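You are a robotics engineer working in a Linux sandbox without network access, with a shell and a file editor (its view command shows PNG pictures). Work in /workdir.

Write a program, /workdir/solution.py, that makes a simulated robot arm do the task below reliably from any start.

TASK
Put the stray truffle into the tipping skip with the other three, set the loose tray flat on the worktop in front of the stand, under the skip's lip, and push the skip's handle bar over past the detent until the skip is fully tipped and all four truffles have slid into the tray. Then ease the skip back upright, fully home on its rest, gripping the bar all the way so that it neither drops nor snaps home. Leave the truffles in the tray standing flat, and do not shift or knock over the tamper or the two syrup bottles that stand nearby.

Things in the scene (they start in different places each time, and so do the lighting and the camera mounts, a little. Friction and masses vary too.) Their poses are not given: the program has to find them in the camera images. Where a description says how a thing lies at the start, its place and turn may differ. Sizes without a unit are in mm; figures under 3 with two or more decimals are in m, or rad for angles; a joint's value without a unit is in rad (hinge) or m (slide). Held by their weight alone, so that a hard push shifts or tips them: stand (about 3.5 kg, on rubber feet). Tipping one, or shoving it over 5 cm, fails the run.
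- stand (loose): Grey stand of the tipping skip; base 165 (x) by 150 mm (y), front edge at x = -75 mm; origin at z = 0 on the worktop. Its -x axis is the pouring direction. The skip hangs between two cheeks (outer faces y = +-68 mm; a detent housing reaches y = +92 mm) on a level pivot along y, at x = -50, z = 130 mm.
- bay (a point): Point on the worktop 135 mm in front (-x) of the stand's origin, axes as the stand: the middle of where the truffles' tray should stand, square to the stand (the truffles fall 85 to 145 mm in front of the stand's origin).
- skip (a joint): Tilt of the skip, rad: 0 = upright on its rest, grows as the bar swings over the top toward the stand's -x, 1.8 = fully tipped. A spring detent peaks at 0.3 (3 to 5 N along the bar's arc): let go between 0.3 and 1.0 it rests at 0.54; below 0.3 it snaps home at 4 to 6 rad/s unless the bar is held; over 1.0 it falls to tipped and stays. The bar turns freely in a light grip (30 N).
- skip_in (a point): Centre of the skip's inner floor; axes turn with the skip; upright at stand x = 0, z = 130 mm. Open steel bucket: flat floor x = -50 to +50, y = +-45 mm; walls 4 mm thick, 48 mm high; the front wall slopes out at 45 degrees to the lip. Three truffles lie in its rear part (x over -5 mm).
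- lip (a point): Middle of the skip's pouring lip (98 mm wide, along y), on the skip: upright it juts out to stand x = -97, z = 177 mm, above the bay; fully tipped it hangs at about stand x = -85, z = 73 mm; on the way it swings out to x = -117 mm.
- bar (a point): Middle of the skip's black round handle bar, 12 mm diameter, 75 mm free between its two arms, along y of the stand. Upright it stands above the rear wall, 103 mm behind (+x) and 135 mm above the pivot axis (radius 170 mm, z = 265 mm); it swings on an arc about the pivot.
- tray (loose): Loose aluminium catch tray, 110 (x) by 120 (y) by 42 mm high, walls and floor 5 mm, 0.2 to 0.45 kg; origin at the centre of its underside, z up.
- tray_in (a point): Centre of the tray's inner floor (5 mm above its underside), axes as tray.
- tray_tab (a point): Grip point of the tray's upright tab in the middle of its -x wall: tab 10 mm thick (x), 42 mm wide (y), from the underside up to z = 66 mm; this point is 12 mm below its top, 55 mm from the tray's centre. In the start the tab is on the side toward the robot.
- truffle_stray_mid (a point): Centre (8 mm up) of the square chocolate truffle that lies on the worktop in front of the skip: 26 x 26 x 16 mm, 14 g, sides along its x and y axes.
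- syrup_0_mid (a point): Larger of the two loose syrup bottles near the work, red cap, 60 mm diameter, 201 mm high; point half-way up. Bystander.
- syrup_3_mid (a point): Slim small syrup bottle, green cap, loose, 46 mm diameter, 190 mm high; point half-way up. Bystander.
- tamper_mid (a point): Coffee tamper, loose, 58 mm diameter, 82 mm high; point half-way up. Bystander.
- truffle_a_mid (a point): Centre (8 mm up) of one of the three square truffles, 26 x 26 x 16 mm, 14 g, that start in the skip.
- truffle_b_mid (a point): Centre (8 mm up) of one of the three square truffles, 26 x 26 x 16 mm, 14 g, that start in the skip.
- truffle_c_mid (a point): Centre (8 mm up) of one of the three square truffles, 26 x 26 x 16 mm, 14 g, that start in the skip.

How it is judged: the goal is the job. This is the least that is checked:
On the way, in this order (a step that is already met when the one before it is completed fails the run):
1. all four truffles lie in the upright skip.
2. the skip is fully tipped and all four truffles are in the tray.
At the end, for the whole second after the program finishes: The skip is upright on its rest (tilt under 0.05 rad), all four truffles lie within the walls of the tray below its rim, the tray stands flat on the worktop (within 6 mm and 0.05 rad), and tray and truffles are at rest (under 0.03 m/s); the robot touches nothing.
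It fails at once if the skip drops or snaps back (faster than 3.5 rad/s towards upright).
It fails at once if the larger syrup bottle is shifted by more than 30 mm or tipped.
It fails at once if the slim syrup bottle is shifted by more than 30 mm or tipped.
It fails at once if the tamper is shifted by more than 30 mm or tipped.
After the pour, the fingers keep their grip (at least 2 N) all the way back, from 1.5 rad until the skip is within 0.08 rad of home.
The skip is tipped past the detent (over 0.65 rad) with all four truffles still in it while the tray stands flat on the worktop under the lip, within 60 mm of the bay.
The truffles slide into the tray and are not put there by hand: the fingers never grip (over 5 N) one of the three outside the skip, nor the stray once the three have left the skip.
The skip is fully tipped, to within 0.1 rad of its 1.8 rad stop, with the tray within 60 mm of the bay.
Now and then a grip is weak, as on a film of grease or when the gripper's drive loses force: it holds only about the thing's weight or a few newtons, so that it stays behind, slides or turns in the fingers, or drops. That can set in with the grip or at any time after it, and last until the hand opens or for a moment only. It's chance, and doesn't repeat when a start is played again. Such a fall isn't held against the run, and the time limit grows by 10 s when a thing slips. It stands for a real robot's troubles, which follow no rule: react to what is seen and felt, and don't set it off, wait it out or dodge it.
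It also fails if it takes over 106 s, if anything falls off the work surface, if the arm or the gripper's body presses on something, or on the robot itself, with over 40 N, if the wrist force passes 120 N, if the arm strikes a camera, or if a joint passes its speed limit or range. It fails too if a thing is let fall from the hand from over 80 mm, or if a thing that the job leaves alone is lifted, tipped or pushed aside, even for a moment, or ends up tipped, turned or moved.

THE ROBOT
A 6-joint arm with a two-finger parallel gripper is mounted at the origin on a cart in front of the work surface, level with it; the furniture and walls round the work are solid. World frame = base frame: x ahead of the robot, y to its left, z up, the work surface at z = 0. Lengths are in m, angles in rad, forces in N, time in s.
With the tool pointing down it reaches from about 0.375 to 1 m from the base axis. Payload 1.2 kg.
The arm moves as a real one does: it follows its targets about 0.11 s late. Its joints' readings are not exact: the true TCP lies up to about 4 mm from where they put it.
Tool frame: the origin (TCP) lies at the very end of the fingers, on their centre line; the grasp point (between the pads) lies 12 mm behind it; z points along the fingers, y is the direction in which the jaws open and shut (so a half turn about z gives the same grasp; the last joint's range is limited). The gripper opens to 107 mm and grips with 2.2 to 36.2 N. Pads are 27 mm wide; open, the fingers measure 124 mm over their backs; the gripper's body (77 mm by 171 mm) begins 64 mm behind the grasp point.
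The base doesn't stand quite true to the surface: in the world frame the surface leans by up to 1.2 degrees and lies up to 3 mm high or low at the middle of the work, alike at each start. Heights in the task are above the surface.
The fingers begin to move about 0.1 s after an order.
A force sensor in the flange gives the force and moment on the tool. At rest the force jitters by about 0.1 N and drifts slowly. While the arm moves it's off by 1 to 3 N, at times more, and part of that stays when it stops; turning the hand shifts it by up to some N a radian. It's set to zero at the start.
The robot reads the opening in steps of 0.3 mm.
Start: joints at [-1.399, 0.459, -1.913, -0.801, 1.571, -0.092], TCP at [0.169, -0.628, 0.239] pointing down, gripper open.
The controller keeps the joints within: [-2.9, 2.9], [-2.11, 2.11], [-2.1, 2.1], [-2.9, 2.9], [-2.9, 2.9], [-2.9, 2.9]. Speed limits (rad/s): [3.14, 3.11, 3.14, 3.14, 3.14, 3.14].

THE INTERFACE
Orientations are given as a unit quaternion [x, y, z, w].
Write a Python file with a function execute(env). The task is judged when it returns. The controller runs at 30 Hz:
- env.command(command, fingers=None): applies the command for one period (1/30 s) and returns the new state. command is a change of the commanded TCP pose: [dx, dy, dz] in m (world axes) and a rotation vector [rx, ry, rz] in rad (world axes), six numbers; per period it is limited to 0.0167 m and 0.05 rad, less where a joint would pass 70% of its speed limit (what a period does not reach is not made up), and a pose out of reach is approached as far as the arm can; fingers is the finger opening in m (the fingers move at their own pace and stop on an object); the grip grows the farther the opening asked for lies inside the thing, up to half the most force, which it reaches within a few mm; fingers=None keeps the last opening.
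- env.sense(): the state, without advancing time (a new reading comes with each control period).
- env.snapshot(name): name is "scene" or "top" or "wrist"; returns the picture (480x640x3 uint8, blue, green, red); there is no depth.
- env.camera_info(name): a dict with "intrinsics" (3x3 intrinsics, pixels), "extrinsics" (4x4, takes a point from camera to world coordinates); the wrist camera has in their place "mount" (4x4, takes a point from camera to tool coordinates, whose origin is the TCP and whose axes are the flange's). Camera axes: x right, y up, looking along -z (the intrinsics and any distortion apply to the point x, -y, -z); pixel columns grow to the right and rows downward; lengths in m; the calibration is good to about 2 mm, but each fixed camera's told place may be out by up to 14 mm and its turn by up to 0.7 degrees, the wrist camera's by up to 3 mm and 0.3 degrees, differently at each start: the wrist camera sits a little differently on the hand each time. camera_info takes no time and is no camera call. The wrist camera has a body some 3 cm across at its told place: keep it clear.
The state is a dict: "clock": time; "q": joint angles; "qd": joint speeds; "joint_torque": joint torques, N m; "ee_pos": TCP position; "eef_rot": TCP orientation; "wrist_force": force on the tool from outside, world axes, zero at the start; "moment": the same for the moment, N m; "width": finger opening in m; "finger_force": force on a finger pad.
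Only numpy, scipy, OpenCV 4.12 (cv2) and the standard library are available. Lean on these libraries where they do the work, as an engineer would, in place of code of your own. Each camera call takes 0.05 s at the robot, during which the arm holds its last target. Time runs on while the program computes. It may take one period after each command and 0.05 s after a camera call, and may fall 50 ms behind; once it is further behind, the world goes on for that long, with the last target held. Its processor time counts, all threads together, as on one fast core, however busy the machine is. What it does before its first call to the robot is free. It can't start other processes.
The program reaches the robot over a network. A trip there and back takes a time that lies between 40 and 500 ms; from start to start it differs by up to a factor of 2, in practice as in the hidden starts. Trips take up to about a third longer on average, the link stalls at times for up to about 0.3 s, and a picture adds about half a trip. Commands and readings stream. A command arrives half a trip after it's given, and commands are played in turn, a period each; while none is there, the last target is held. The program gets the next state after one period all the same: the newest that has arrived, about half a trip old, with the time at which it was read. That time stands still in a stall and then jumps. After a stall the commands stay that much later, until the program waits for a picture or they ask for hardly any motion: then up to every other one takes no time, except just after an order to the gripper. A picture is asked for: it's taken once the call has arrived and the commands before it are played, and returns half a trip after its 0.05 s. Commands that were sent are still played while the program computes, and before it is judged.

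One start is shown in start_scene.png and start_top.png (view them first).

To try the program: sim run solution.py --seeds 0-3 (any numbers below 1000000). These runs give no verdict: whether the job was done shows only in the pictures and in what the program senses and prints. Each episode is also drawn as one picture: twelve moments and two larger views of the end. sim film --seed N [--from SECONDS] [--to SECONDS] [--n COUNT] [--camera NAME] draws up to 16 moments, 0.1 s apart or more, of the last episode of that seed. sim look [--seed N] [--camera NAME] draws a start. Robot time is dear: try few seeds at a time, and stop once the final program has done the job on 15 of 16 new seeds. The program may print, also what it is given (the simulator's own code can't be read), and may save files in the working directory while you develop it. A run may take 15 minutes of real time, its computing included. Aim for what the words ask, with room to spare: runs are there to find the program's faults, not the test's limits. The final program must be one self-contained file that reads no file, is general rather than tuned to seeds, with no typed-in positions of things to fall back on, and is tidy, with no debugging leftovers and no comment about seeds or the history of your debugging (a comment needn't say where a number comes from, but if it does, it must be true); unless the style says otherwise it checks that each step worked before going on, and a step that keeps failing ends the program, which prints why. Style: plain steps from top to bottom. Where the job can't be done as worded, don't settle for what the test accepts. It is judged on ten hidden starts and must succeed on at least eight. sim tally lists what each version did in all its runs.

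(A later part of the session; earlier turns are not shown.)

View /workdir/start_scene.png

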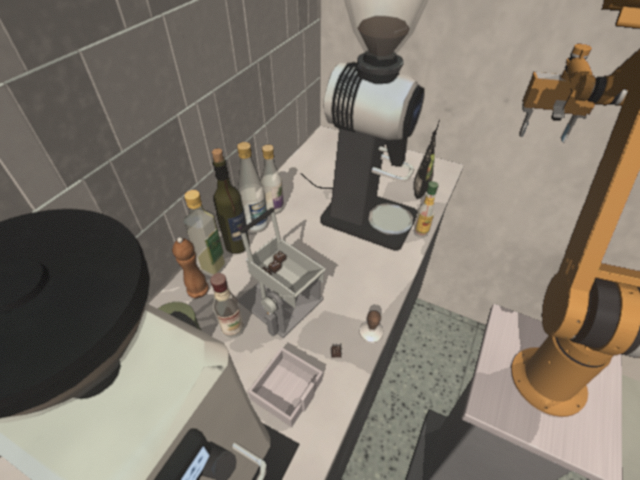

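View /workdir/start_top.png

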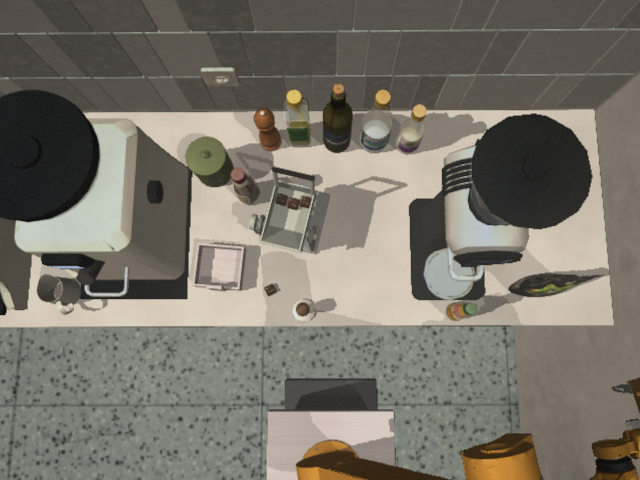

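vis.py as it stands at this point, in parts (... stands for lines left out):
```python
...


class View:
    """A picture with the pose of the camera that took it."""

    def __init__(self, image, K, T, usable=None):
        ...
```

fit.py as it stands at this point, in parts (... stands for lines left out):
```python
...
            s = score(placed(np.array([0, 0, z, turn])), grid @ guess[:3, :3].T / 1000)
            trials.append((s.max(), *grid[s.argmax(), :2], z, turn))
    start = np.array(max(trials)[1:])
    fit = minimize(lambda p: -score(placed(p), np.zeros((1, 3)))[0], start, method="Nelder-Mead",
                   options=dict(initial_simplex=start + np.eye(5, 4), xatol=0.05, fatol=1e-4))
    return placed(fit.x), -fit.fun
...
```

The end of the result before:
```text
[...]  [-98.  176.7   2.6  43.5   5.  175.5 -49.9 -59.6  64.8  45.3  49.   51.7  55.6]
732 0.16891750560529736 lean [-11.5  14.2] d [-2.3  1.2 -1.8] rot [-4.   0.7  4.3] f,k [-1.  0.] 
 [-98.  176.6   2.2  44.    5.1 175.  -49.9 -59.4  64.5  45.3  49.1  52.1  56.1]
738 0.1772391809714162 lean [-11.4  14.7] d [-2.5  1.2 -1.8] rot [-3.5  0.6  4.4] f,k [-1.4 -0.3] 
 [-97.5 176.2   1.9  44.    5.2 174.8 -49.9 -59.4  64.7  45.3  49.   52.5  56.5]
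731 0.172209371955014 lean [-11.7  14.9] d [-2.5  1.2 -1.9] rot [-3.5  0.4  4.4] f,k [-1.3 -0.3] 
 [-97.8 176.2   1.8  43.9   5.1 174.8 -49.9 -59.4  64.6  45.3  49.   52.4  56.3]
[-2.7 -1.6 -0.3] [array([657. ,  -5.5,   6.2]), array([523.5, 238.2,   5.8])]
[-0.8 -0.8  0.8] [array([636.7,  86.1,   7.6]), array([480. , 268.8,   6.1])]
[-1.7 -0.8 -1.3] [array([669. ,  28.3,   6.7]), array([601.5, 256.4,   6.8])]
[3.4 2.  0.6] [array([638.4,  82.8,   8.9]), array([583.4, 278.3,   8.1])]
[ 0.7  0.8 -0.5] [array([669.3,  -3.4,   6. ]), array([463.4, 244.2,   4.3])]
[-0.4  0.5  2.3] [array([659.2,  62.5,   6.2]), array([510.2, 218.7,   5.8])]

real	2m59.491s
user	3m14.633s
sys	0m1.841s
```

```bash
cd /workdir; python3 - <<'E'
from fit2 import *
M2=shifted(MT,np.array([-2.4,1.0,-1.7])/1000)@pose((0,0,0),-.003,0,.004)
print(apply(M2@np.linalg.inv(MT),PAD)*1000)
E
cat > solution.py <<'E'
"""Load the stray truffle into the skip, set the tray under its lip, pour, and ease the skip home."""
from itertools import product

import cv2
import numpy as np
from numpy.linalg import inv, norm
from scipy.interpolate import PchipInterpolator
from scipy.optimize import least_squares, minimize
from scipy.spatial.transform import Rotation

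DT = 1 / 30
TRIES = 4
UP = np.array([0.0, 0.0, 1.0])


class Failed(Exception):
    """A step that cannot be completed; the message says why."""


# ------------------------------------------------------------------ poses

def pose(xyz=(0, 0, 0), yaw=0.0, pitch=0.0, roll=0.0):
    T = np.eye(4)
    if yaw or pitch or roll:
        T[:3, :3] = Rotation.from_euler("ZYX", [yaw, pitch, roll]).as_matrix()
    T[:3, 3] = xyz
    return T


def apply(T, points):
    return np.asarray(points, float) @ T[:3, :3].T + T[:3, 3]


def shifted(T, offset):
    return pose(offset) @ T


def at_height(T, z):
    return shifted(T, (z - T[2, 3]) * UP)


def yaw_of(T):
    return np.arctan2(T[1, 0], T[0, 0])


def difference(A, B):
    """The shift and rotation vector that take pose A to pose B."""
    return np.r_[B[:3, 3] - A[:3, 3], Rotation.from_matrix(B[:3, :3] @ A[:3, :3].T).as_rotvec()]


def between(A, B, share):
    change = share * difference(A, B)
    T = shifted(A, change[:3])
    T[:3, :3] = Rotation.from_rotvec(change[3:]).as_matrix() @ A[:3, :3]
    return T


def box_distance(points, low, high):
    """Distance of points from an axis-aligned box, negative inside."""
    outside = np.maximum(np.subtract(low, points), np.subtract(points, high))
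    return norm(np.maximum(outside, 0), axis=-1) + np.minimum(outside.max(axis=-1), 0)


# ------------------------------------------------------------------ the workplace

LEAN = pose(pitch=-0.011, roll=0.013)  # of the worktop, from wrist pictures; alike at each start
AREA_X, AREA_Y = (0.36, 0.82), (-0.21, 0.38)  # the worktop between the fixed furniture
TRAVEL_HEIGHT = 0.33  # the fingertips pass over everything in that area

# Solids are rounded boxes: (low corner, high corner, rounding), in mm.
FURNITURE = [((480, 368, 0), (850, 900, 410), 0),  # espresso machine
             ((430, -450, 0), (740, -212, 700), 0),  # grinder
             ((835, -300, 0), (1000, 400, 330), 0)]  # row of bottles at the wall
STAND_SOLIDS = [((-75, -75, 0), (90, 75, 12), 0), ((-75, -75, 0), (-25, 92, 155), 0)]
SKIP_SOLIDS = [((-70, -49, 0), (56, 49, 178), 0), ((-100, -49, 150), (-70, 49, 179), 0),
               ((53, -44, 178), (53, 44, 265), 6)]
TRAY_SOLIDS = [((50, -60, 0), (55, 60, 42), 0), ((-55, -60, 0), (-50, 60, 42), 0), ((-55, 55, 0), (55, 60, 42), 0),
               ((-55, -60, 0), (55, -55, 42), 0), ((-60, -21, 0), (-50, 21, 66), 0)]
TAMPER_SOLIDS = [((0, 0, 0), (0, 0, 63), 20), ((0, 0, 0), (0, 0, 8), 30)]
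TAMPER_RADIUS = 0.029
PIVOT, BAR = np.array([-0.050, 0, 0.130]), np.array([0.053, 0, 0.265])
FULL_TILT = 1.8
TRUFFLE_CORNERS = np.array(list(product((-0.013, 0.013), (-0.013, 0.013), (0, 0.016))))


def solids(T, boxes):
    return [(inv(T), np.divide(low, 1000), np.divide(high, 1000), rounding / 1000) for low, high, rounding in boxes]


def tipped(stand, tilt):
    """Frame that turns with the skip and is the stand's when the skip is upright."""
    return stand @ pose(PIVOT, pitch=-tilt) @ pose(-PIVOT)


# ------------------------------------------------------------------ the arm

# Link lengths, fitted to the robot's own joint and TCP readings.
SHOULDER, UPPER_ARM, FOREARM, WRIST, HAND, SIDE = 0.2636, 0.5184, 0.3791, 0.1538, 0.2178, 0.06
FLANGE = np.array([[0, 0, 1, HAND], [0, -1, 0, 0], [1, 0, 0, 0], [0, 0, 0, 1]])
JAWS_Y = pose(pitch=np.pi)  # fingers down, jaws along y, camera on the -x side
JAWS_X = pose(yaw=np.pi / 2) @ JAWS_Y  # fingers down, jaws along x, camera on the -y side
WIDE_OPEN = 0.107
BODY_POINTS = np.mgrid[-0.0385:0.0385:5j, -0.0855:0.0855:10j, -0.16:-0.076:5j].reshape(3, -1).T
FINGER_POINTS = np.mgrid[-0.0135:0.0135:3j, -0.033:0.033:2j, -0.07:0:6j].reshape(3, -1).T


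def forward(q):
    return (pose(yaw=q[0]) @ pose((0, SIDE, SHOULDER), pitch=q[1]) @ pose((0, 0, UPPER_ARM), pitch=-q[2])
            @ pose((0, 0, FOREARM), pitch=q[3]) @ pose((0, 0, WRIST), yaw=q[4] - np.pi / 2)
            @ FLANGE @ pose(yaw=q[5]))


def joints_for(T):
    """Joint angles for tool pose T with the wrist folded towards the base."""
    centre = apply(T, (0, 0, -HAND))
    q1 = np.arctan2(centre[1], centre[0]) - np.arcsin(SIDE / norm(centre[:2]))
    centre, axis = apply(pose(yaw=-q1), [centre, T[:3, 2]])
    pitch = np.arctan2(axis[2], -axis[0]) % (2 * np.pi)
    r, h = centre[0] - WRIST * np.sin(pitch), centre[2] - WRIST * np.cos(pitch) - SHOULDER
    bend = np.arccos(np.clip((r * r + h * h - UPPER_ARM ** 2 - FOREARM ** 2) / (2 * UPPER_ARM * FOREARM), -1, 1))
    q2 = np.arctan2(r, h) - np.arctan2(FOREARM * np.sin(bend), UPPER_ARM + FOREARM * np.cos(bend))
    q = np.array([q1, q2, -bend, pitch - q2 - bend, -np.arccos(-axis[1]), 0.0])
    q[5] = yaw_of(inv(forward(q)) @ T)
    return q


def clearance(T, obstacles):
    """Least distance of the hand, its camera and the wrist from the obstacles; -1 if T is out of reach."""
    q = joints_for(T)
    if not (-2.07 < q[2] < -0.45 and q[3] < 2.8 and abs(q[5]) < 2.7):
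        return -1.0
    link = pose(apply(T, (0, 0, -HAND)), yaw=q[0], pitch=q[1] - q[2] + q[3])
    wrist = apply(link, np.vstack([np.linspace((0, 0, 0), (0, 0, WRIST), 8),
                                   np.linspace((0, 0, WRIST), (0, -0.08, WRIST), 5)]))
    balls = np.vstack([wrist, apply(T, [(0.07, 0, -0.16), (0, 0, -0.18)])])
    points = np.vstack([balls, apply(T, BODY_POINTS), apply(T, FINGER_POINTS)])
    radii = 0.033 * (np.arange(len(points)) < len(balls))
    return min((box_distance(apply(to_box, points), low, high) - radii).min() - rounding
               for to_box, low, high, rounding in obstacles + solids(pose(), FURNITURE))


def eased(duration):
    """Progress from 0 to 1, one value a period, with a soft start and stop."""
    pace = np.convolve(np.ones(int(duration / DT) + 1), np.hanning(12)[1:-1])
    return np.cumsum(pace) / pace.sum()


class Robot:
    """Streams smooth motions, works the gripper and takes wrist pictures."""

    def __init__(self, env):
        self.env = env
        self.state = env.sense()
        self.target = self.tool
        self.mount = None

    @property
    def tool(self):
        T = pose(self.state["ee_pos"])
        T[:3, :3] = Rotation.from_quat(self.state["eef_rot"]).as_matrix()
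        return T

    def step(self, T, fingers=None):
        self.state = self.env.command(difference(self.target, T), fingers)
        self.target = T
        return self.state

    def hold(self, seconds):
        return [self.step(self.target) for _ in range(round(seconds / DT))]

    def resting_force(self):
        """Waits for the arm to stand still and returns the force on the tool."""
        for _ in range(30):
            if np.abs(self.step(self.target)["qd"]).max() < 0.015:
                break
        return np.mean([s["wrist_force"] for s in self.hold(0.1)], axis=0)

    def follow(self, path, speed=0.38, stop=None):
        """Plays path(s) for s from 0 to 1. False if stop() cut it short."""
        knots = np.linspace(0, 1, 21)
        poses = [path(s) for s in knots]
        steps = np.array([difference(a, b) for a, b in zip(poses, poses[1:])])
        times = np.r_[0, np.cumsum(np.maximum(norm(steps[:, :3], axis=1) / speed, norm(steps[:, 3:], axis=1) / 1.3) + 1e-6)]
        for s in np.interp(eased(times[-1]) * times[-1], times, knots):
            self.step(path(s))
            if stop and stop():
                return False
        return True

    def move(self, goal, speed=0.38, stop=None):
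        start = self.target
        return self.follow(lambda s: between(start, goal, s), speed, stop)

    def rise(self, z=TRAVEL_HEIGHT):
        if self.target[2, 3] < z - 0.01:
            self.move(at_height(self.target, z))

    def approach(self, goal, speed=0.06, limit=7.0):
        """Moves slowly to the goal. On meeting resistance it returns to where that was felt and gives False."""
        rest = self.resting_force()
        if self.move(goal, speed, lambda: norm(self.state["wrist_force"] - rest) > limit):
            return True
        self.step(shifted(self.target, np.clip(difference(self.target, self.tool)[:3], -0.009, 0.009)))
        return False

    def set_fingers(self, opening):
        self.step(self.target, opening)

    def open_fingers(self, opening):
        self.set_fingers(opening)
        for _ in range(60):
            if self.step(self.target)["width"] > opening - 0.001:
                return
        raise Failed("the fingers do not open")

    def grip(self):
        self.set_fingers(0.0)
        for _ in range(60):
            state = self.step(self.target)
            if state["finger_force"] > 8 or state["width"] < 0.002:
                break
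        self.hold(0.2)

    def has(self, low, high):
        """Whether a thing of a thickness between low and high is between the fingers."""
        return low < self.state["width"] < high

    def look(self, T):
        """Takes a wrist picture from tool pose T."""
        self.set_fingers(WIDE_OPEN)
        self.move(T)
        self.hold(0.3)
        self.open_fingers(WIDE_OPEN)
        image, info = self.env.snapshot("wrist"), self.env.camera_info("wrist")
        self.state = self.env.sense()
        if norm(difference(self.tool, T)[:3]) > 0.02:
            raise Failed("the arm did not reach its viewpoint")
        self.target = between(self.target, self.tool, 0.3)  # keeps the account of the commanded pose true
        if self.mount is None:
            self.mount = true_mount(image, info)
        return View(image, info["intrinsics"], self.tool @ self.mount, PAST_THE_HAND)


# ------------------------------------------------------------------ vision

# The part of a wrist picture that the open hand leaves free.
PAST_THE_HAND = cv2.fillPoly(np.ones((480, 640), np.uint8), [np.array(
    [(0, 392), (40, 392), (150, 270), (194, 270), (198, 362), (145, 425), (470, 425), (416, 352), (418, 270),
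     (465, 270), (580, 392), (640, 392), (640, 480), (0, 480)])], 0)
# Middles of the open blue pads in the tool frame, and the camera's usual turn, from a fit over many views.
PADS = np.array([(0.0003, -0.0535, -0.0328), (-0.0003, 0.0555, -0.0312)])
MOUNT_TURN = pose(yaw=-0.003, roll=0.004)

# Strips by which a thing shows from above, in mm: (x0, y0, x1, y1, z, 1 if bright or -1 if dark).
TRAY_STRIPS = [(52.5, -57, 52.5, 57, 42, 1), (-52.5, -57, -52.5, 57, 42, 1),
               (-52, 57.5, 52, 57.5, 42, 1), (-52, -57.5, 52, -57.5, 42, 1)]
SKIP_STRIPS = [(-97, -47, -97, 47, 177, 1), (-97, 47, 50, 47, 177, 1), (-97, -47, 50, -47, 177, 1),
               (53, -40, 53, 40, 177, 1), (53, -44, 53, 0, 265, -1), (53, 0, 53, 44, 265, -1)]


def both_sides(edges):
    return edges + [(kind, (a[0], -a[1], a[2]), (b[0], -b[1], b[2]), c if kind == "rod" else (c[0], -c[1]))
                    for kind, a, b, c in edges]


# Edges in mm: ("rod", end, end, radius), or the ("top" or "foot", end, end, outward normal) of a wall.
HANDLE_EDGES = [("rod", (53, -42, 265), (53, 42, 265), 6)] + both_sides([("rod", (53, 44, 185), (53, 44, 255), 5)])
SKIP_EDGES = HANDLE_EDGES + [
    ("rod", (-97.8, -46, 176.2), (-97.8, 46, 176.2), 2), ("top", (52.3, -36, 175), (52.3, 36, 175), (-1, 0)),
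    ("top", (56.3, -36, 175), (56.3, 36, 175), (1, 0))] + both_sides([
        ("top", (-92, 45, 175), (46, 45, 175), (0, -1)), ("top", (-92, 49, 175), (46, 49, 175), (0, 1))])
TRAY_EDGES = [
    ("top", (50, -55, 42), (50, 55, 42), (-1, 0)), ("top", (55, -60, 42), (55, 60, 42), (1, 0)),
    ("top", (-50, -18, 65), (-50, 18, 65), (1, 0)), ("top", (-59.5, -18, 65), (-59.5, 18, 65), (-1, 0)),
    ("foot", (55, -60, 0), (55, 60, 0), (1, 0))] + both_sides([
        ("top", (-50, 55, 42), (50, 55, 42), (0, -1)), ("top", (-55, 60, 42), (55, 60, 42), (0, 1)),
        ("foot", (-55, 60, 0), (55, 60, 0), (0, 1)), ("top", (-50, 27, 42), (-50, 55, 42), (1, 0)),
        ("top", (-55, 27, 42), (-55, 60, 42), (-1, 0)), ("foot", (-55, 27, 0), (-55, 60, 0), (-1, 0))])
GOOD_FIT = 0.35


class View:
    """A picture with the pose of the camera that took it."""

    def __init__(self, image, K, T, usable=None):
        self.image, self.K = image.astype(np.float32), np.asarray(K)
        self.eye, self.R = T[:3, 3], T[:3, :3] * (1, -1, -1)
        self.usable = np.ones(image.shape[:2], np.uint8) if usable is None else usable
        self.log = np.log(cv2.GaussianBlur(self.image, (0, 0), 0.6).mean(axis=2) + 8)
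        self.slope = np.dstack(np.gradient(cv2.GaussianBlur(self.log, (0, 0), 0.7))[::-1]) * self.usable[..., None]

    def project(self, points):
        p = (np.asarray(points) - self.eye) @ (self.R @ self.K.T)
        return p[..., :2] / p[..., 2:]

    def on_plane(self, pixels, frame, z):
        """Where the pixels' rays meet the plane at height z of a frame, as that frame's x and y."""
        eye = apply(inv(frame), self.eye)
        rays = np.c_[pixels, np.ones(len(pixels))] @ inv(self.K).T @ self.R.T @ frame[:3, :3]
        return (eye + rays * (z - eye[2]) / rays[:, 2:])[:, :2].astype(np.float32)


def sample(image, pixels):
    return cv2.remap(image, pixels.astype(np.float32), None, cv2.INTER_LINEAR)


def outlines(mask):
    contours, _ = cv2.findContours(mask.astype(np.uint8), cv2.RETR_EXTERNAL, cv2.CHAIN_APPROX_SIMPLE)
    return [cv2.convexHull(c)[:, 0] for c in contours if cv2.contourArea(c) > 60]


def centroid(outline):
    m = cv2.moments(outline)
    return m["m10"] / m["m00"], m["m01"] / m["m00"]


def true_mount(image, info):
    """Shifts the wrist camera's told place so that the pads lie where the picture shows them."""
    mount = info["mount"] @ MOUNT_TURN
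    view = View(image, info["intrinsics"], mount)
    blue, green, red = cv2.split(cv2.GaussianBlur(view.image, (0, 0), 0.7))
    patches = outlines((blue > 1.3 * red + 4) & (green > 1.15 * red) & (PAST_THE_HAND == 0))
    seen = sorted(centroid(p) for p in sorted(patches, key=cv2.contourArea)[-2:])
    if len(seen) < 2:
        return mount
    shift = least_squares(lambda d: (view.project(PADS - d) - seen).ravel(), np.zeros(3)).x
    return shifted(mount, shift) if norm(shift) < 0.008 else mount


def search(view, strips, stand=None):
    """Rough pose of a thing: the best match of its strips in the work area, away from the stand if given."""
    cell = 0.0025
    X, Y = np.meshgrid(np.arange(*AREA_X, cell), np.arange(*AREA_Y, cell), indexing="ij")
    ground = np.dstack([X, Y, np.full_like(X, 0 if stand is None else stand[2, 3])])
    free = stand is None or box_distance(apply(inv(stand), ground)[..., :2], (-0.075, -0.075), (0.3, 0.085)) > 0.05
    log = np.where(view.usable, view.log, np.nan)
    maps = {z: sample(log, view.project(ground + z / 1000 * UP)) for *_, z, _ in strips}
    maps = {z: np.where(level > 0, level, np.nan) for z, level in maps.items()}
    matches = []
    for yaw in np.arange(-0.8, 0.81, 0.04):
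        score = 0
        for x0, y0, x1, y1, z, sign in strips:
            ends = apply(pose(yaw=yaw), [(x0, y0, 0), (x1, y1, 0)])[:, :2] / 1000 / cell
            dx, dy = (ends[1] - ends[0]) / norm(ends[1] - ends[0])
            reach, contrast = (2, 0.1) if sign > 0 else (4, 0.8)
            sides = [cv2.warpAffine(maps[z], np.float32([[1, 0, d * dx], [0, 1, -d * dy]]), X.shape[::-1],
                                    borderMode=cv2.BORDER_REPLICATE) for d in (reach, -reach)]
            ridge = np.nan_to_num(sum(np.tanh(sign * (maps[z] - side) / contrast).clip(-0.4) for side in sides))
            score = score + sum(np.roll(ridge, -k, (0, 1)) for k in np.rint(np.linspace(*ends, 14)).astype(int))
        score = score * free
        matches.append((score.max(), yaw, score.argmax()))
    _, yaw, k = max(matches)
    return pose(ground.reshape(-1, 3)[k]) @ LEAN @ pose(yaw=yaw)


def edge_scorer(view, edges, guess):
    """Returns score(T, shifts): how well the edges, at a pose near the guess, lie on the picture's edges."""
    eye, rows = apply(inv(guess), view.eye), []
    for kind, a, b, detail in edges:
        a, b = np.divide(a, 1000), np.divide(b, 1000)
        if kind == "rod":
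            side = np.cross(b - a, a - eye)
            lines = [(sign * side * detail / 1000 / norm(side), np.zeros(3)) for sign in (1, -1)]
        elif np.dot(detail, (eye - a)[:2]) > 0.015:  # a wall in sight is darker than the level face it meets
            lines = [(0, np.r_[detail, 0] * (1 if kind == "foot" else -1))]
        else:
            lines = [(0, np.zeros(3))] if kind == "top" else []
        rows += [(p + offset, b - a, bright) for offset, bright in lines
                 for p in np.linspace(a, b, int(norm(b - a) / 0.005) + 2)]
    points, tangents, bright = np.transpose(rows, (1, 0, 2))
    at, ahead, beside = (view.project(apply(guess, points + 0.001 * d)) for d in (0, tangents, bright))
    normals = (ahead - at)[:, ::-1] * (1, -1) / norm(ahead - at, axis=1, keepdims=True)
    signs = np.sign(((beside - at) * normals).sum(axis=1))

    def score(T, shifts=np.zeros((1, 3))):
        step = (sample(view.slope, view.project(apply(T, points) + shifts[:, None])) * normals).sum(axis=2)
        weight = np.where(signs == 0, 0.7, np.where(step * signs > 0, 1, 0.2))
        return (weight * np.abs(step) / (np.abs(step) + 0.03)).mean(axis=1)
    return score


def refine(views, edges, guess):
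    """Fits the place and turn of a thing to its edges in the views. Returns the pose and the quality of the fit."""
    scorers = [edge_scorer(view, edges, guess) for view in views]

    def placed(p):
        return guess @ pose(np.divide(p[:3], 1000), p[3] / 80)
    grid, trials = np.mgrid[-9:9.1:1.2, -9:9.1:1.2, 0:1].reshape(3, -1).T, []
    for z, turn in product((-7, -3.5, 0, 3.5, 7), (-4, -2, 0, 2, 4)):
        scores = sum(score(placed((0, 0, z, turn)), grid @ guess[:3, :3].T / 1000) for score in scorers)
        trials.append((scores.max(), *grid[scores.argmax(), :2], z, turn))
    fits = [minimize(lambda p: -np.mean([score(placed(p)) for score in scorers]), start, method="Nelder-Mead",
                     options=dict(initial_simplex=start + np.eye(5, 4), xatol=0.1, fatol=1e-3))
            for _, *start in sorted(trials)[-3:]]
    best = min(fits, key=lambda fit: fit.fun)
    return placed(best.x), -best.fun


def brown_mask(view):
    """The pixels that are chocolate or wood, whatever the colour of the light."""
    pixels = view.image[::8, ::8].reshape(-1, 3)
    white = np.median(pixels[pixels[:, 1] >= np.percentile(pixels[:, 1], 60)], axis=0)
    blue, green, red = cv2.split(cv2.GaussianBlur(view.image, (0, 0), 0.8) * (white.mean() / white))
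    mask = ((red > 1.22 * green + 2) & (red > 1.3 * blue + 2)).astype(np.uint8) * view.usable
    return cv2.morphologyEx(mask, cv2.MORPH_CLOSE, np.ones((5, 5), np.uint8))


def brown_area(view, frame, half_x, half_y):
    """Brown area, in m^2, on a level rectangle about the origin of a frame."""
    grid = np.mgrid[-half_x:half_x:80j, -half_y:half_y:80j, 0:1][..., 0].transpose(1, 2, 0)
    return sample(brown_mask(view), view.project(apply(frame, grid))).mean() * 4 * half_x * half_y


def brown_things(view, stand, z, smallest, largest):
    """(outline, pose on the worktop) of the compact brown patches outside the stand with such an area at height z."""
    things = []
    for outline in outlines(brown_mask(view)):
        flat = view.on_plane(outline, stand, z)
        place = stand @ pose((*centroid(flat), 0))
        in_skip = box_distance(centroid(view.on_plane(outline, stand, 0.138)), (-0.1, -0.05), (0.06, 0.05)) < 0
        in_area = box_distance(place[:2, 3], (AREA_X[0], AREA_Y[0]), (stand[0, 3] - 0.03, AREA_Y[1])) < 0
        sides = cv2.minAreaRect(flat)[1]
        if in_area and not in_skip and smallest < cv2.contourArea(flat) < largest and max(sides) < 2 * min(sides):
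            things.append((outline, place))
    return things


def find_tamper(view, stand):
    knobs = brown_things(view, stand, 0.06, 850e-6, 2500e-6)
    return max(knobs, key=lambda knob: cv2.contourArea(knob[0]))[1] if knobs else None


def find_stray(view, stand, tamper):
    """Pose of a truffle outside the skip, by fitting a box to its outline; None if there is none in sight."""
    angles = np.linspace(0, 2 * np.pi, 32, endpoint=False)
    directions = np.array([np.cos(angles), np.sin(angles)])
    knob = tuple(view.project(apply(tamper, 0.06 * UP)))
    found = []
    for outline, guess in brown_things(view, stand, 0.008, 350e-6, 1500e-6):
        if cv2.pointPolygonTest(outline, knob, False) > 0:
            continue

        def misfit(p):
            corners = apply(guess @ pose((p[0], p[1], 0), p[2]), TRUFFLE_CORNERS * (p[3], p[3], 1))
            return (view.project(corners) @ directions).max(axis=0) - (outline @ directions).max(axis=0)
        for yaw in (-0.5, 0, 0.5):
            fit = least_squares(misfit, (0, 0, yaw, 0.9), x_scale=(0.01, 0.01, 1, 1))
            found.append((fit.cost, guess @ pose((*fit.x[:2], 0), fit.x[2])))
    return min(found, key=lambda f: f[0])[1] if found else None


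# ------------------------------------------------------------------ looking around

OVERVIEW = pose((0.45, 0.08, TRAVEL_HEIGHT), pitch=-0.1) @ JAWS_Y
OTHER_OVERVIEWS = [shifted(OVERVIEW, (0, y, 0)) for y in (0.1, -0.1)]
# Viewpoints in the stand's frame.
INTO_SKIP = pose((-0.05, 0.01, 0.34), pitch=-0.35) @ JAWS_Y
ALONG_SKIP = pose((-0.09, 0.03, 0.34), pitch=-0.3) @ JAWS_X
OVER_BAY = pose((-0.19, 0.04, 0.25), pitch=-0.2) @ JAWS_X


def fold_wrist(robot):
    """Swings in close to the base, past the grinder, folding the wrist inwards so as to reach the near worktop."""
    waypoints = [robot.state["q"], (-1.25, 0, -1.9, 0.6, 0.9, 0), (-0.6, -0.05, -1.9, 1.5, 0, 0),
                 (-0.05, 0.15, -1.8, 2.1, -0.9, 0), joints_for(OVERVIEW)]
    joints = PchipInterpolator(np.linspace(0, 1, len(waypoints)), waypoints)
    robot.follow(lambda s: forward(joints(s)), speed=0.42)
    robot.resting_force()
    if np.abs(robot.state["q"] - waypoints[-1]).max() > 0.3:
        raise Failed("the wrist did not fold over")
    robot.target = robot.tool


def scan(robot, view, find, name):
    """Returns find(view), trying further viewpoints if this view does not show the thing."""
    thing = find(view)
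    for viewpoint in OTHER_OVERVIEWS:
        if thing is None:
            thing = find(robot.look(viewpoint))
    if thing is None:
        raise Failed(f"cannot see the {name}")
    return thing


def locate_stand(robot, top):
    """The stand's pose, and the view into the skip from which it was taken."""
    rough = search(top, SKIP_STRIPS)
    views = [robot.look(rough @ ALONG_SKIP), robot.look(rough @ INTO_SKIP)]
    stand, quality = max((refine(views, SKIP_EDGES, search(view, SKIP_STRIPS)) for view in views), key=lambda f: f[1])
    if quality < GOOD_FIT:
        raise Failed("cannot make out the skip")
    return stand, views[1]


def locate_tray(robot, stand, overview):
    for viewpoint in [None] + OTHER_OVERVIEWS:
        if viewpoint is not None:
            overview = robot.look(viewpoint)
        rough = search(overview, TRAY_STRIPS, stand)
        x, y = np.clip(rough[:2, 3] - (0.07, 0.07), (0.42, 0), (0.53, 0.22))
        close = robot.look(pose((x, y, 0.3), pitch=-0.15) @ JAWS_X)
        tray, quality = max((refine([overview, close], TRAY_EDGES, guess)
                             for guess in (rough, search(close, TRAY_STRIPS, stand))), key=lambda f: f[1])
        if quality > GOOD_FIT:
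            return tray
    raise Failed("cannot see the tray standing flat")


def chocolate_in_skip(view, stand):
    return brown_area(view, stand @ pose((0, 0, 0.14)), 0.062, 0.047)


def skip_tilt(view, stand):
    def match(tilt):
        skip = tipped(stand, tilt)
        return edge_scorer(view, HANDLE_EDGES, skip)(skip, np.outer((-0.002, -0.001, 0, 0.001, 0.002), stand[:3, 1])).max()
    return max(np.arange(-0.02, FULL_TILT + 0.04, 0.01), key=match)


# ------------------------------------------------------------------ the stray truffle

def truffle_grasp(truffle, obstacles):
    """The grasp with room round the hand and wrist; among those, the one nearest the attitude used in the skip."""
    options = []
    for quarter, pitch, roll in product(range(4), np.arange(-0.6, 0.46, 0.15), (0, -0.12, 0.12)):
        height = 0.003 + 0.0135 * abs(np.sin(pitch)) + 0.03 * abs(roll)
        grasp = truffle @ pose(height * UP, quarter * np.pi / 2, pitch, roll) @ JAWS_Y
        turn = abs(yaw_of(grasp @ JAWS_Y))
        if turn < 2.2:
            room = min(clearance(shifted(grasp, z * UP), obstacles) for z in (0, 0.05, 0.1))
            options.append((min(room, 0.025) - 0.004 * turn - 0.01 * abs(pitch + 0.2) - 0.04 * abs(roll), room, grasp))
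    _, room, grasp = max(options, key=lambda option: option[0])
    if room < 0.003:
        raise Failed("there is no room for the hand at the stray truffle")
    return grasp


def pick_truffle(robot, stand, tamper, truffle, obstacles):
    """Picks the truffle up. Returns its pose in the hand, or None if it is not held."""
    grasp = truffle_grasp(truffle, obstacles)
    truffle = find_stray(robot.look(at_height(grasp, 0.21)), stand, tamper)
    if truffle is not None:
        grasp = truffle_grasp(truffle, obstacles)
    robot.set_fingers(0.049)
    robot.move(at_height(grasp, 0.2))
    robot.move(shifted(grasp, 0.03 * UP))
    if robot.approach(grasp):
        robot.grip()
    robot.move(shifted(grasp, 0.03 * UP), 0.12)
    robot.resting_force()
    if robot.has(0.013, 0.032) and robot.state["finger_force"] > 8:
        return inv(grasp) @ pose((*grasp[:2, 3], apply(stand, apply(inv(stand), grasp[:3, 3]) * (1, 1, 0))[2]), yaw_of(grasp))
    if robot.has(0.013, 0.042):
        robot.approach(shifted(grasp, 0.002 * UP))
    robot.open_fingers(0.049)
    return None


def lay_in_skip(robot, stand, in_hand):
    """Sets the held truffle down on the free front part of the skip's floor."""
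    release = pose(pitch=-0.3) @ JAWS_Y
    corners = apply(release @ in_hand, TRUFFLE_CORNERS)
    release = stand @ shifted(release, (-0.036 - corners[:, 0].mean(), 0, 0.133 - min(corners[:, 2].min(), -0.005)))
    robot.rise(0.23)
    robot.move(at_height(release, 0.23))
    robot.move(shifted(release, 0.025 * UP))
    if robot.has(0.013, 0.042):
        robot.approach(release, 0.04, 4.0)
    robot.open_fingers(0.04)
    robot.rise(0.23)


def load_stray(robot, stand, tamper, tray, overview, skip_view):
    obstacles = solids(stand, STAND_SOLIDS + SKIP_SOLIDS) + solids(tray, TRAY_SOLIDS) + solids(tamper, TAMPER_SOLIDS)
    three = chocolate_in_skip(skip_view, stand)
    for _ in range(TRIES):
        truffle = scan(robot, overview, lambda view: find_stray(view, stand, tamper), "stray truffle")
        in_hand = pick_truffle(robot, stand, tamper, truffle, obstacles)
        if in_hand is not None:
            lay_in_skip(robot, stand, in_hand)
            if chocolate_in_skip(robot.look(stand @ INTO_SKIP), stand) > 1.12 * three:
                return
        print("The stray truffle is not in the skip yet; looking for it again.")
        robot.rise(0.23)
        overview = robot.look(OVERVIEW)
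    raise Failed("could not get the stray truffle into the skip")


# ------------------------------------------------------------------ the tray
# A spot is (x, y, yaw) of the tray in the stand's frame.

BAY = np.array([-0.135, 0, 0])
LANDING = np.array(list(product((-0.145, -0.105), (-0.032, 0.032))))  # bounds of the truffles' centres in a slow pour
STAND_OUTLINE = np.vstack([np.linspace(a, b, 9) for a, b in [
    ((-0.075, -0.075), (-0.075, 0.075)), ((-0.075, -0.075), (0.09, -0.075)), ((-0.07, 0.092), (0.09, 0.08))]])


def spot_of(stand, tray):
    T = inv(stand) @ tray
    return np.r_[T[:2, 3], yaw_of(T)]


def tray_at(stand, spot, height=0.0):
    return stand @ pose((spot[0], spot[1], height), spot[2])


def from_tray(spots, points):
    """Distance of each point outside the outline of the tray at each spot."""
    spots = np.asarray(spots)[..., None, :]
    offset = (points - spots[..., :2]) @ (1, 1j) * np.exp(-1j * spots[..., 2])
    local = np.stack([offset.real, offset.imag], axis=-1)
    return np.minimum(box_distance(local, (-0.055, -0.06), (0.055, 0.06)), box_distance(local, (-0.06, -0.021), (0, 0.021)))


def catch_margin(spots):
    """How far inside the tray's walls the truffles come down."""
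    return -from_tray(spots, LANDING).max(axis=-1) - 0.005


def free_spots(tamper_xy):
    """Spots clear of the stand and tamper, the best for each sideways shift, in order of merit."""
    spots = np.mgrid[-0.139:-0.16:-0.002, -0.04:0.121:0.004, -0.4:0.401:0.05].reshape(3, -1).T
    gap = from_tray(spots, tamper_xy)[:, 0]
    merit = (np.minimum(catch_margin(spots), 0.015) + 0.6 * np.minimum(gap, 0.012)
             - 0.1 * norm((spots - BAY) * (1, 1, 0.05), axis=1))
    free = (gap > 0.005) & (from_tray(spots, STAND_OUTLINE).min(axis=1) > 0.006)
    spots = spots[free][np.argsort(-merit[free])]
    if not len(spots):
        raise Failed("there is no room for the tray in front of the stand")
    return spots[np.sort(np.unique(spots[:, 1], return_index=True)[1])]


def curve(start, via, goal, s):
    s = np.asarray(s)[..., None]
    return (1 - s) ** 2 * start + 2 * s * (1 - s) * via + s ** 2 * goal


def tray_routes(start, goal, tamper_xy):
    """(via spot, height) of curves that miss the stand, best first: low past the tamper, or else over it."""
    vias = (start + goal) / 2 + np.mgrid[-0.16:0.041:0.01, -0.1:0.121:0.02, -0.8:0.81:0.4].reshape(3, -1).T
    spots = curve(start, vias[:, None], goal, np.linspace(0, 1, 21))
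    to_stand, to_tamper = from_tray(spots, STAND_OUTLINE).min(axis=2), from_tray(spots, tamper_xy)[..., 0]
    from_start, from_goal = (norm(spots[..., :2] - end[:2], axis=2) for end in (start, goal))

    def keeps_off(gaps):
        needed = np.minimum(gaps[:, :1] - 0.001 + 0.03 * from_start, gaps[:, -1:] - 0.001 + 0.03 * from_goal)
        return (gaps > np.minimum(needed, 0.012)).all(axis=1)
    low = keeps_off(to_tamper)
    merit = (low + np.minimum(to_tamper.min(axis=1), 0.03) + np.minimum(to_stand, 0.025).mean(axis=1)
             - 0.05 * norm((vias - (start + goal) / 2) * (1, 1, 0.1), axis=1))
    order = np.argsort(-merit)
    return [(vias[k], 0.015 if low[k] else 0.1) for k in order[keeps_off(to_stand)[order]]]


def plan_carry(stand, tray, tamper, goals):
    """The hand's pose on the tray, and a route to the best goal that the wrist has room for with one grip."""
    obstacles = solids(stand, STAND_SOLIDS + SKIP_SOLIDS) + solids(tamper, TAMPER_SOLIDS)
    start, tamper_xy = spot_of(stand, tray), spot_of(stand, tamper)[:2]

    def fits(T):
        return clearance(T, obstacles) > 0.004 and clearance(T, []) > 0.008
    holds = [pose((-0.055, 0, 0.052), roll=roll) @ JAWS_X @ pose(0.016 * UP) for roll in np.arange(-0.4, 0.41, 0.05)]
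    holds = [hold for hold in holds if all(fits(shifted(tray @ hold, z * UP)) for z in (0, 0.05, 0.1))]
    for goal in goals:
        end = tray_at(stand, goal)
        usable = [hold for hold in holds if fits(end @ hold)]
        if not usable:
            continue
        hold = max(usable, key=lambda h: min(clearance(tray @ h, []), clearance(end @ h, []), 0.025) - 0.02 * abs(h[1, 2]))
        for via, height in tray_routes(start, goal, tamper_xy)[:400:5]:
            if all(fits(tray_at(stand, spot, height) @ hold) for spot in curve(start, via, goal, np.linspace(0, 1, 15))):
                return hold, via, goal, height
    raise Failed("there is no clear way to carry the tray to the bay")


def carry_tray(robot, stand, tray, tamper, goals):
    """Carries the tray by its tab. If the grip gives way, it is set down at the nearest free place on the route."""
    hold, via, goal, height = plan_carry(stand, tray, tamper, goals)
    start, grasp = spot_of(stand, tray), tray @ hold

    def slipping():
        return not robot.has(0.007, 0.0135) or robot.state["finger_force"] < 8

    def on_route(s):
        return tray_at(stand, curve(start, via, goal, s), height) @ hold

    robot.set_fingers(0.04)
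    robot.move(at_height(grasp, 0.24))
    robot.move(shifted(grasp, 0.045 * UP))
    if not robot.approach(grasp):
        return
    robot.grip()
    if not slipping() and robot.move(on_route(0), 0.15, slipping):
        robot.resting_force()
        if not robot.follow(on_route, 0.2, slipping) and robot.has(0.004, 0.04):
            shares = np.linspace(0, 1, 41)
            now = min(shares, key=lambda s: norm(difference(on_route(s), robot.target)))
            gaps = from_tray(curve(start, via, goal, shares), spot_of(stand, tamper)[:2])[:, 0]
            clear = min(shares[gaps > 0.005], key=lambda s: abs(s - now))
            robot.follow(lambda s: on_route(now + s * (clear - now)), 0.1)
    if slipping():
        print("The grip on the tray gave way.")
    if robot.has(0.004, 0.04):
        down = tray_at(stand, spot_of(stand, robot.target @ inv(hold))) @ hold
        if robot.target[2, 3] < down[2, 3] + 0.006 or robot.approach(shifted(down, 0.005 * UP), 0.12, 12.0):
            robot.approach(shifted(down, -0.003 * UP), 0.007, 5.0)
    robot.open_fingers(0.03)


def place_tray(robot, stand, tamper, tray):
    goals = free_spots(spot_of(stand, tamper)[:2])
    for _ in range(TRIES):
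        carry_tray(robot, stand, tray, tamper, goals)
        robot.move(shifted(robot.target, 0.04 * UP), 0.15)
        robot.move(shifted(at_height(robot.target, 0.24), -0.02 * stand[:3, 0]))
        view = robot.look(stand @ OVER_BAY)
        tray, quality = max((refine([view], TRAY_EDGES, guess)
                             for guess in (tray_at(stand, goals[0]), search(view, TRAY_STRIPS, stand))), key=lambda f: f[1])
        if quality < GOOD_FIT:
            tray = locate_tray(robot, stand, robot.look(OVERVIEW))
        spot = spot_of(stand, tray)
        if catch_margin(spot) > catch_margin(goals[0]) - 0.006 and norm((spot - BAY)[:2]) < 0.05:
            return tray
        print("The tray is not under the lip yet; taking a new grip.")
    raise Failed("could not set the tray under the lip")


# ------------------------------------------------------------------ the skip

class Handle:
    """The hand at the skip's bar. The hand keeps one attitude and lets the bar turn between the pads."""

    def __init__(self, robot, stand, tilt):
        self.robot, self.stand, self.tilt = robot, stand, tilt
        self.give = np.zeros(3)  # how far the hand has yielded to the bar
        self.rest = np.zeros(3)  # force reading of the free hand
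        options = []
        for pitch, roll in product(np.arange(-0.35, -0.76, -0.1), (0, -0.1, -0.2, -0.3)):
            self.attitude = pose(pitch=pitch) @ pose(roll=roll) @ JAWS_X @ pose(0.018 * UP)
            room = min(clearance(self.hand_at(t), []) for t in np.linspace(-0.1, FULL_TILT + 0.05, 9))
            options.append((min(room, 0.02) + 0.01 * pitch + 0.03 * roll, room, self.attitude))
        _, room, self.attitude = max(options, key=lambda option: option[0])
        if room < 0.003:
            raise Failed("the arm cannot follow the bar's arc")

    def hand_at(self, tilt):
        return shifted(self.stand @ pose(apply(tipped(pose(), tilt), BAR)) @ self.attitude, self.give)

    def held(self):
        return self.robot.has(0.007, 0.04)

    def firm(self):
        return self.robot.has(0.009, 0.0155) and self.robot.state["finger_force"] > 8

    def comply(self, tilt):
        """One period at this tilt, yielding to any force across the arc and to a large force along it."""
        force = self.robot.state["wrist_force"] - self.rest
        tangent = np.cross(apply(tipped(self.stand, tilt), BAR) - apply(self.stand, PIVOT), self.stand[:3, 1])
        along = tangent * (force @ tangent) / (tangent @ tangent)
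        for part, ignored in ((force - along, 2.0), (along, 8.0)):
            excess = np.clip(norm(part) - ignored, 0, 25)
            self.give = self.give + 0.0003 * DT * excess * part / (norm(part) + 1e-9)
        self.tilt = tilt
        self.robot.step(self.hand_at(tilt))

    def take(self):
        grasp = self.hand_at(self.tilt)
        self.robot.set_fingers(0.045)
        ready = grasp @ pose(-0.045 * UP)
        self.robot.move(at_height(ready, max(ready[2, 3], TRAVEL_HEIGHT)))
        self.robot.move(ready)
        if self.robot.approach(grasp):
            self.rest = self.robot.resting_force()
            self.close()

    def close(self):
        self.robot.grip()
        for _ in range(10):
            self.comply(self.tilt)

    def swing(self, goal, rate, go_on):
        """Moves the bar to the goal tilt as long as go_on() holds."""
        start = self.tilt
        for share in eased(abs(goal - start) / rate):
            self.comply(start + share * (goal - start))
            if not go_on():
                return False
        return True

    def let_go(self):
        self.robot.open_fingers(0.045)
        self.robot.move(self.robot.target @ pose(-0.05 * UP), 0.15)
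        self.robot.rise()


def tip_and_return(robot, handle):
    """Tips the skip fully and eases it home. A weak grip is renewed only where the skip lies on a stop."""
    handle.take()
    if not handle.firm():
        return False
    if handle.tilt < 0.25 and not handle.swing(0.25, 0.25, handle.firm):
        handle.swing(0, 0.2, handle.held)
        return False
    for _ in range(TRIES):
        if not handle.swing(FULL_TILT, 0.25, handle.held):
            return False
        for _ in range(20):
            handle.comply(FULL_TILT)
        if not handle.firm():
            print("The grip on the bar is weak; renewing it.")
            robot.open_fingers(0.035)
            handle.close()
        if handle.swing(0.4, 0.35, handle.firm):
            return handle.swing(0, 0.2, handle.held)
    raise Failed("the grip on the bar keeps giving way")


def pour(robot, stand, tamper, tray):
    tilt = 0.0
    for _ in range(TRIES):
        handle = Handle(robot, stand, tilt)
        eased_home = tip_and_return(robot, handle)
        robot.resting_force()
        handle.let_go()
        view = robot.look(stand @ ALONG_SKIP)
        tilt = skip_tilt(view, stand)
        if eased_home and tilt < 0.05 and chocolate_in_skip(view, stand) < 250e-6:
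            break
        print(f"The pour is not complete (the skip is at {tilt:.2f} rad); taking the bar again.")
    else:
        raise Failed("could not empty the skip and ease it home")
    in_tray = brown_area(view, tray @ pose(0.02 * UP), 0.055, 0.06)
    loose = find_stray(view, stand, tamper)
    if in_tray < 800e-6 or (loose is not None and from_tray(spot_of(stand, tray), spot_of(stand, loose)[:2])[0] > 0.005):
        raise Failed("a truffle missed the tray")


# ------------------------------------------------------------------ the job

def execute(env):
    cv2.setNumThreads(1)
    robot = Robot(env)
    try:
        info = env.camera_info("top")
        top = View(env.snapshot("top"), info["intrinsics"], np.asarray(info["extrinsics"]))
        fold_wrist(robot)

        overview = robot.look(OVERVIEW)
        stand, skip_view = locate_stand(robot, top)
        tamper = scan(robot, overview, lambda view: find_tamper(view, stand), "tamper")

        load_stray(robot, stand, tamper, search(overview, TRAY_STRIPS, stand), overview, skip_view)
        print("The stray truffle is in the skip.")

        tray = place_tray(robot, stand, tamper, locate_tray(robot, stand, overview))
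        print("The tray stands under the lip.")

        pour(robot, stand, tamper, tray)
        print("The truffles are in the tray and the skip is home.")
    except Failed as why:
        print(f"Stopped: {why}.")
E
cat > t3.py <<'E'
from solution import *
import pickle,glob,os,time
np.set_printoptions(precision=3,suppress=True,linewidth=200)
O=[]
for f in sorted(glob.glob('d/w_*'),key=os.path.getmtime):
    V=pickle.load(open(f,'rb'));K=V[2][2];MT=inv(V[2][4])@V[2][3]
    M=true_mount(V[2][1],dict(mount=MT,intrinsics=K));W=[View(x[1],K,x[4]@M,PAST_THE_HAND) for x in V[2:]]
    t=time.time();print(f,(M-MT)[:3,3]*1000,search(View(*V[0][1:4]),SKIP_STRIPS)[:3,3])
    for i in (1,2):
        S,q=refine(W[1:3],SKIP_EDGES,search(W[i],SKIP_STRIPS));print(' S',S[:3,3]*1000,yaw_of(S),q)
    for i in (3,0):
        T,q=refine([W[0],W[3]],TRAY_EDGES,search(W[i],TRAY_STRIPS,S));print(' T',apply(inv(S),T[:3,3])*1000,yaw_of(T),q)
    P=find_tamper(W[0],S)
    for i in (0,2,4):
        p=find_tamper(W[i],S);s=find_stray(W[i],S,P);print(' tamper',p is not None and spot_of(S,p)*1000,'stray',s is not None and (spot_of(S,s)[:2]*1000,round(yaw_of(s)%(np.pi/2),2)),[int(1e6*cv2.contourArea(W[i].on_plane(o,S,.06))) for o,_ in brown_things(W[i],S,.06,0,1)])
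    print(' choc',chocolate_in_skip(W[1],S)*1e6,chocolate_in_skip(W[2],S)*1e6,skip_tilt(W[2],S),time.time()-t);t=time.time()
    G=free_spots(spot_of(S,P)[:2]);print(' goal',G[0],catch_margin(G[0]));h,via,g,ht=plan_carry(S,T,P,G);print(' ',h[1,2],via,g,ht,time.time()-t)
    ob=solids(S,STAND_SOLIDS+SKIP_SOLIDS)+solids(T,TRAY_SOLIDS)+solids(P,TAMPER_SOLIDS);g=truffle_grasp(find_stray(W[0],S,P),ob);print(' ',g[:3,2],clearance(g,ob),Handle(None,S,0).attitude[:3,2],time.time()-t)
    R=[]
    for i in (0,1,4):
        o=cv2.convertScaleAbs(V[2+i][1],alpha=1.4);cv2.drawContours(o,cv2.findContours(brown_mask(W[i]),1,1)[0],-1,(0,255,0));R.append(o[60:440,100:500])
    O.append(np.vstack(R))
cv2.imwrite('m.png',np.hstack(O))
E
python3 t3.py
```

View /workdir/m.png

```text
[[  2.1 -54.5 -31.3]
 [  1.8  54.5 -29.7]]
[[  0.4 -53.6 -32.7]
 [ -0.2  55.4 -31.2]]
d/w_09a1.pkl [-2.435  0.968 -1.36 ] [0.635 0.075 0.   ]
 S [636.016  85.752   8.778] 0.13518569716472975 0.5575309901747375
 S [636.052  85.77    8.762] 0.13487448558207654 0.5574713602374708
 T [-129.52   202.751   -4.745] 0.3841020053554219 0.5379497510967484
 T [-129.52   202.751   -4.745] 0.3841020053554219 0.5379497510967484
 tamper [-179.385   69.756    0.   ] stray (array([-194.312,  -24.328]), np.float64(0.5)) [853, 415]
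 tamper False stray (array([-191.686,  -28.243]), np.float64(0.5)) [703, 420]
 tamper [-179.913   70.229    0.   ] stray (array([-194.987,  -24.482]), np.float64(0.53)) [1036, 419]
 choc 1986.9837499999999 1999.7324999999998 0.02 4.698564052581787
 goal [-0.139 -0.004  0.   ] 0.015999999999999983
  1.1442377452219667e-17 [-0.154  0.179 -0.275] [-0.139 -0.004  0.   ] 0.1 0.6097574234008789
  [ 0.392  0.22  -0.893] 0.031254999956039774 [ 0.343  0.    -0.939] 1.193528413772583
d/w_39b9.pkl [-0.902  2.946 -2.328] [0.653 0.023 0.   ]
 S [669.087  27.653   5.789] -0.08337939932862037 0.6065277476735758
 S [670.089  27.582   4.97 ] -0.08482784860097006 0.6066959162464021
 T [-87.884 221.918  -1.679] 0.2939963676811795 0.5661058684056782
 T [-106.05   214.887   -1.639] 0.28552618174817396 0.37290472841306743
 tamper [-230.52   115.346   -0.   ] stray (array([-193.597,  -30.09 ]), np.float64(0.03)) [447, 888]
 tamper False stray (array([-191.024,  -34.194]), np.float64(0.02)) [407]
 tamper [-230.611  115.871   -0.   ] stray (array([-193.97 ,  -30.025]), np.float64(1.57)) [1140, 447]
 choc 2154.53875 2001.55375 -0.01 4.943031072616577
 goal [-0.139  0.     0.   ] 0.015999999999999983
  1.1442377452219667e-17 [-0.193  0.187 -0.215] [-0.139  0.     0.   ] 0.1 0.6601114273071289
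  [ 0.16   0.017 -0.987] 0.04545621483855833 [ 0.343  0.    -0.939] 1.2387738227844238
d/w_511f.pkl [-3.851  1.061 -0.382] [0.625 0.083 0.   ]
 S [638.799  78.835   8.475] 0.2369484213279957 0.5486103321506112
 S [638.781  78.841   8.578] 0.23675890104735908 0.5580935271285233
 T [ -7.779 206.902  -2.133] 0.1010304442480763 0.4342502378237987
 T [ -7.843 206.898  -1.982] 0.10301934859808398 0.4342466823085711
 tamper [-170.258  165.605    0.   ] stray (array([-190.568,   26.732]), np.float64(1.31)) [411, 907]
 tamper False stray (array([-191.175,   21.842]), np.float64(1.32)) [431]
 tamper False stray (array([-192.401,   26.447]), np.float64(1.31)) [414]
 choc 2005.1962500000002 2019.76625 0.030000000000000002 5.071050405502319
 goal [-0.139  0.     0.   ] 0.015999999999999983
  1.1442377452219667e-17 [-0.193  0.203 -0.867] [-0.139  0.     0.   ] 0.1 0.6884105205535889
  [ 0.155 -0.026 -0.988] 0.027508437150225367 [ 0.343  0.    -0.939] 1.6374125480651855
d/w_e5a3.pkl [-4.356  0.313 -3.755] [ 0.663 -0.007  0.   ]
 S [668.855  -3.653   5.619] -0.14776524651817596 0.6078107917796693
 S [668.811  -3.677   5.743] -0.14726437029820547 0.6075554481041261
 T [ 86.928 171.403 -13.476] -0.3868880947576308 0.205250656779968
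 T [-239.705  214.244   -3.9  ] -0.4510732512770134 0.3777096814487378
Traceback (most recent call last):
  File "/workdir/t3.py", line 15, in <module>
    p=find_tamper(W[i],S);s=find_stray(W[i],S,P);print(' tamper',p is not None and spot_of(S,p)*1000,'stray',s is not None and (spot_of(S,s)[:2]*1000,round(yaw_of(s)%(np.pi/2),2)),[int(1e6*cv2.contourArea(W[i].on_plane(o,S,.06))) for o,_ in brown_things(W[i],S,.06,0,1)])
                            ~~~~~~~~~~^^^^^^^^^^
  File "/workdir/solution.py", line 437, in find_stray
    knob = tuple(view.project(apply(tamper, 0.06 * UP)))
                              ~~~~~^^^^^^^^^^^^^^^^^^^
  File "/workdir/solution.py", line 31, in apply
    return np.asarray(points, float) @ T[:3, :3].T + T[:3, 3]
                                       ~^^^^^^^^
TypeError: 'NoneType' object is not subscriptable
```

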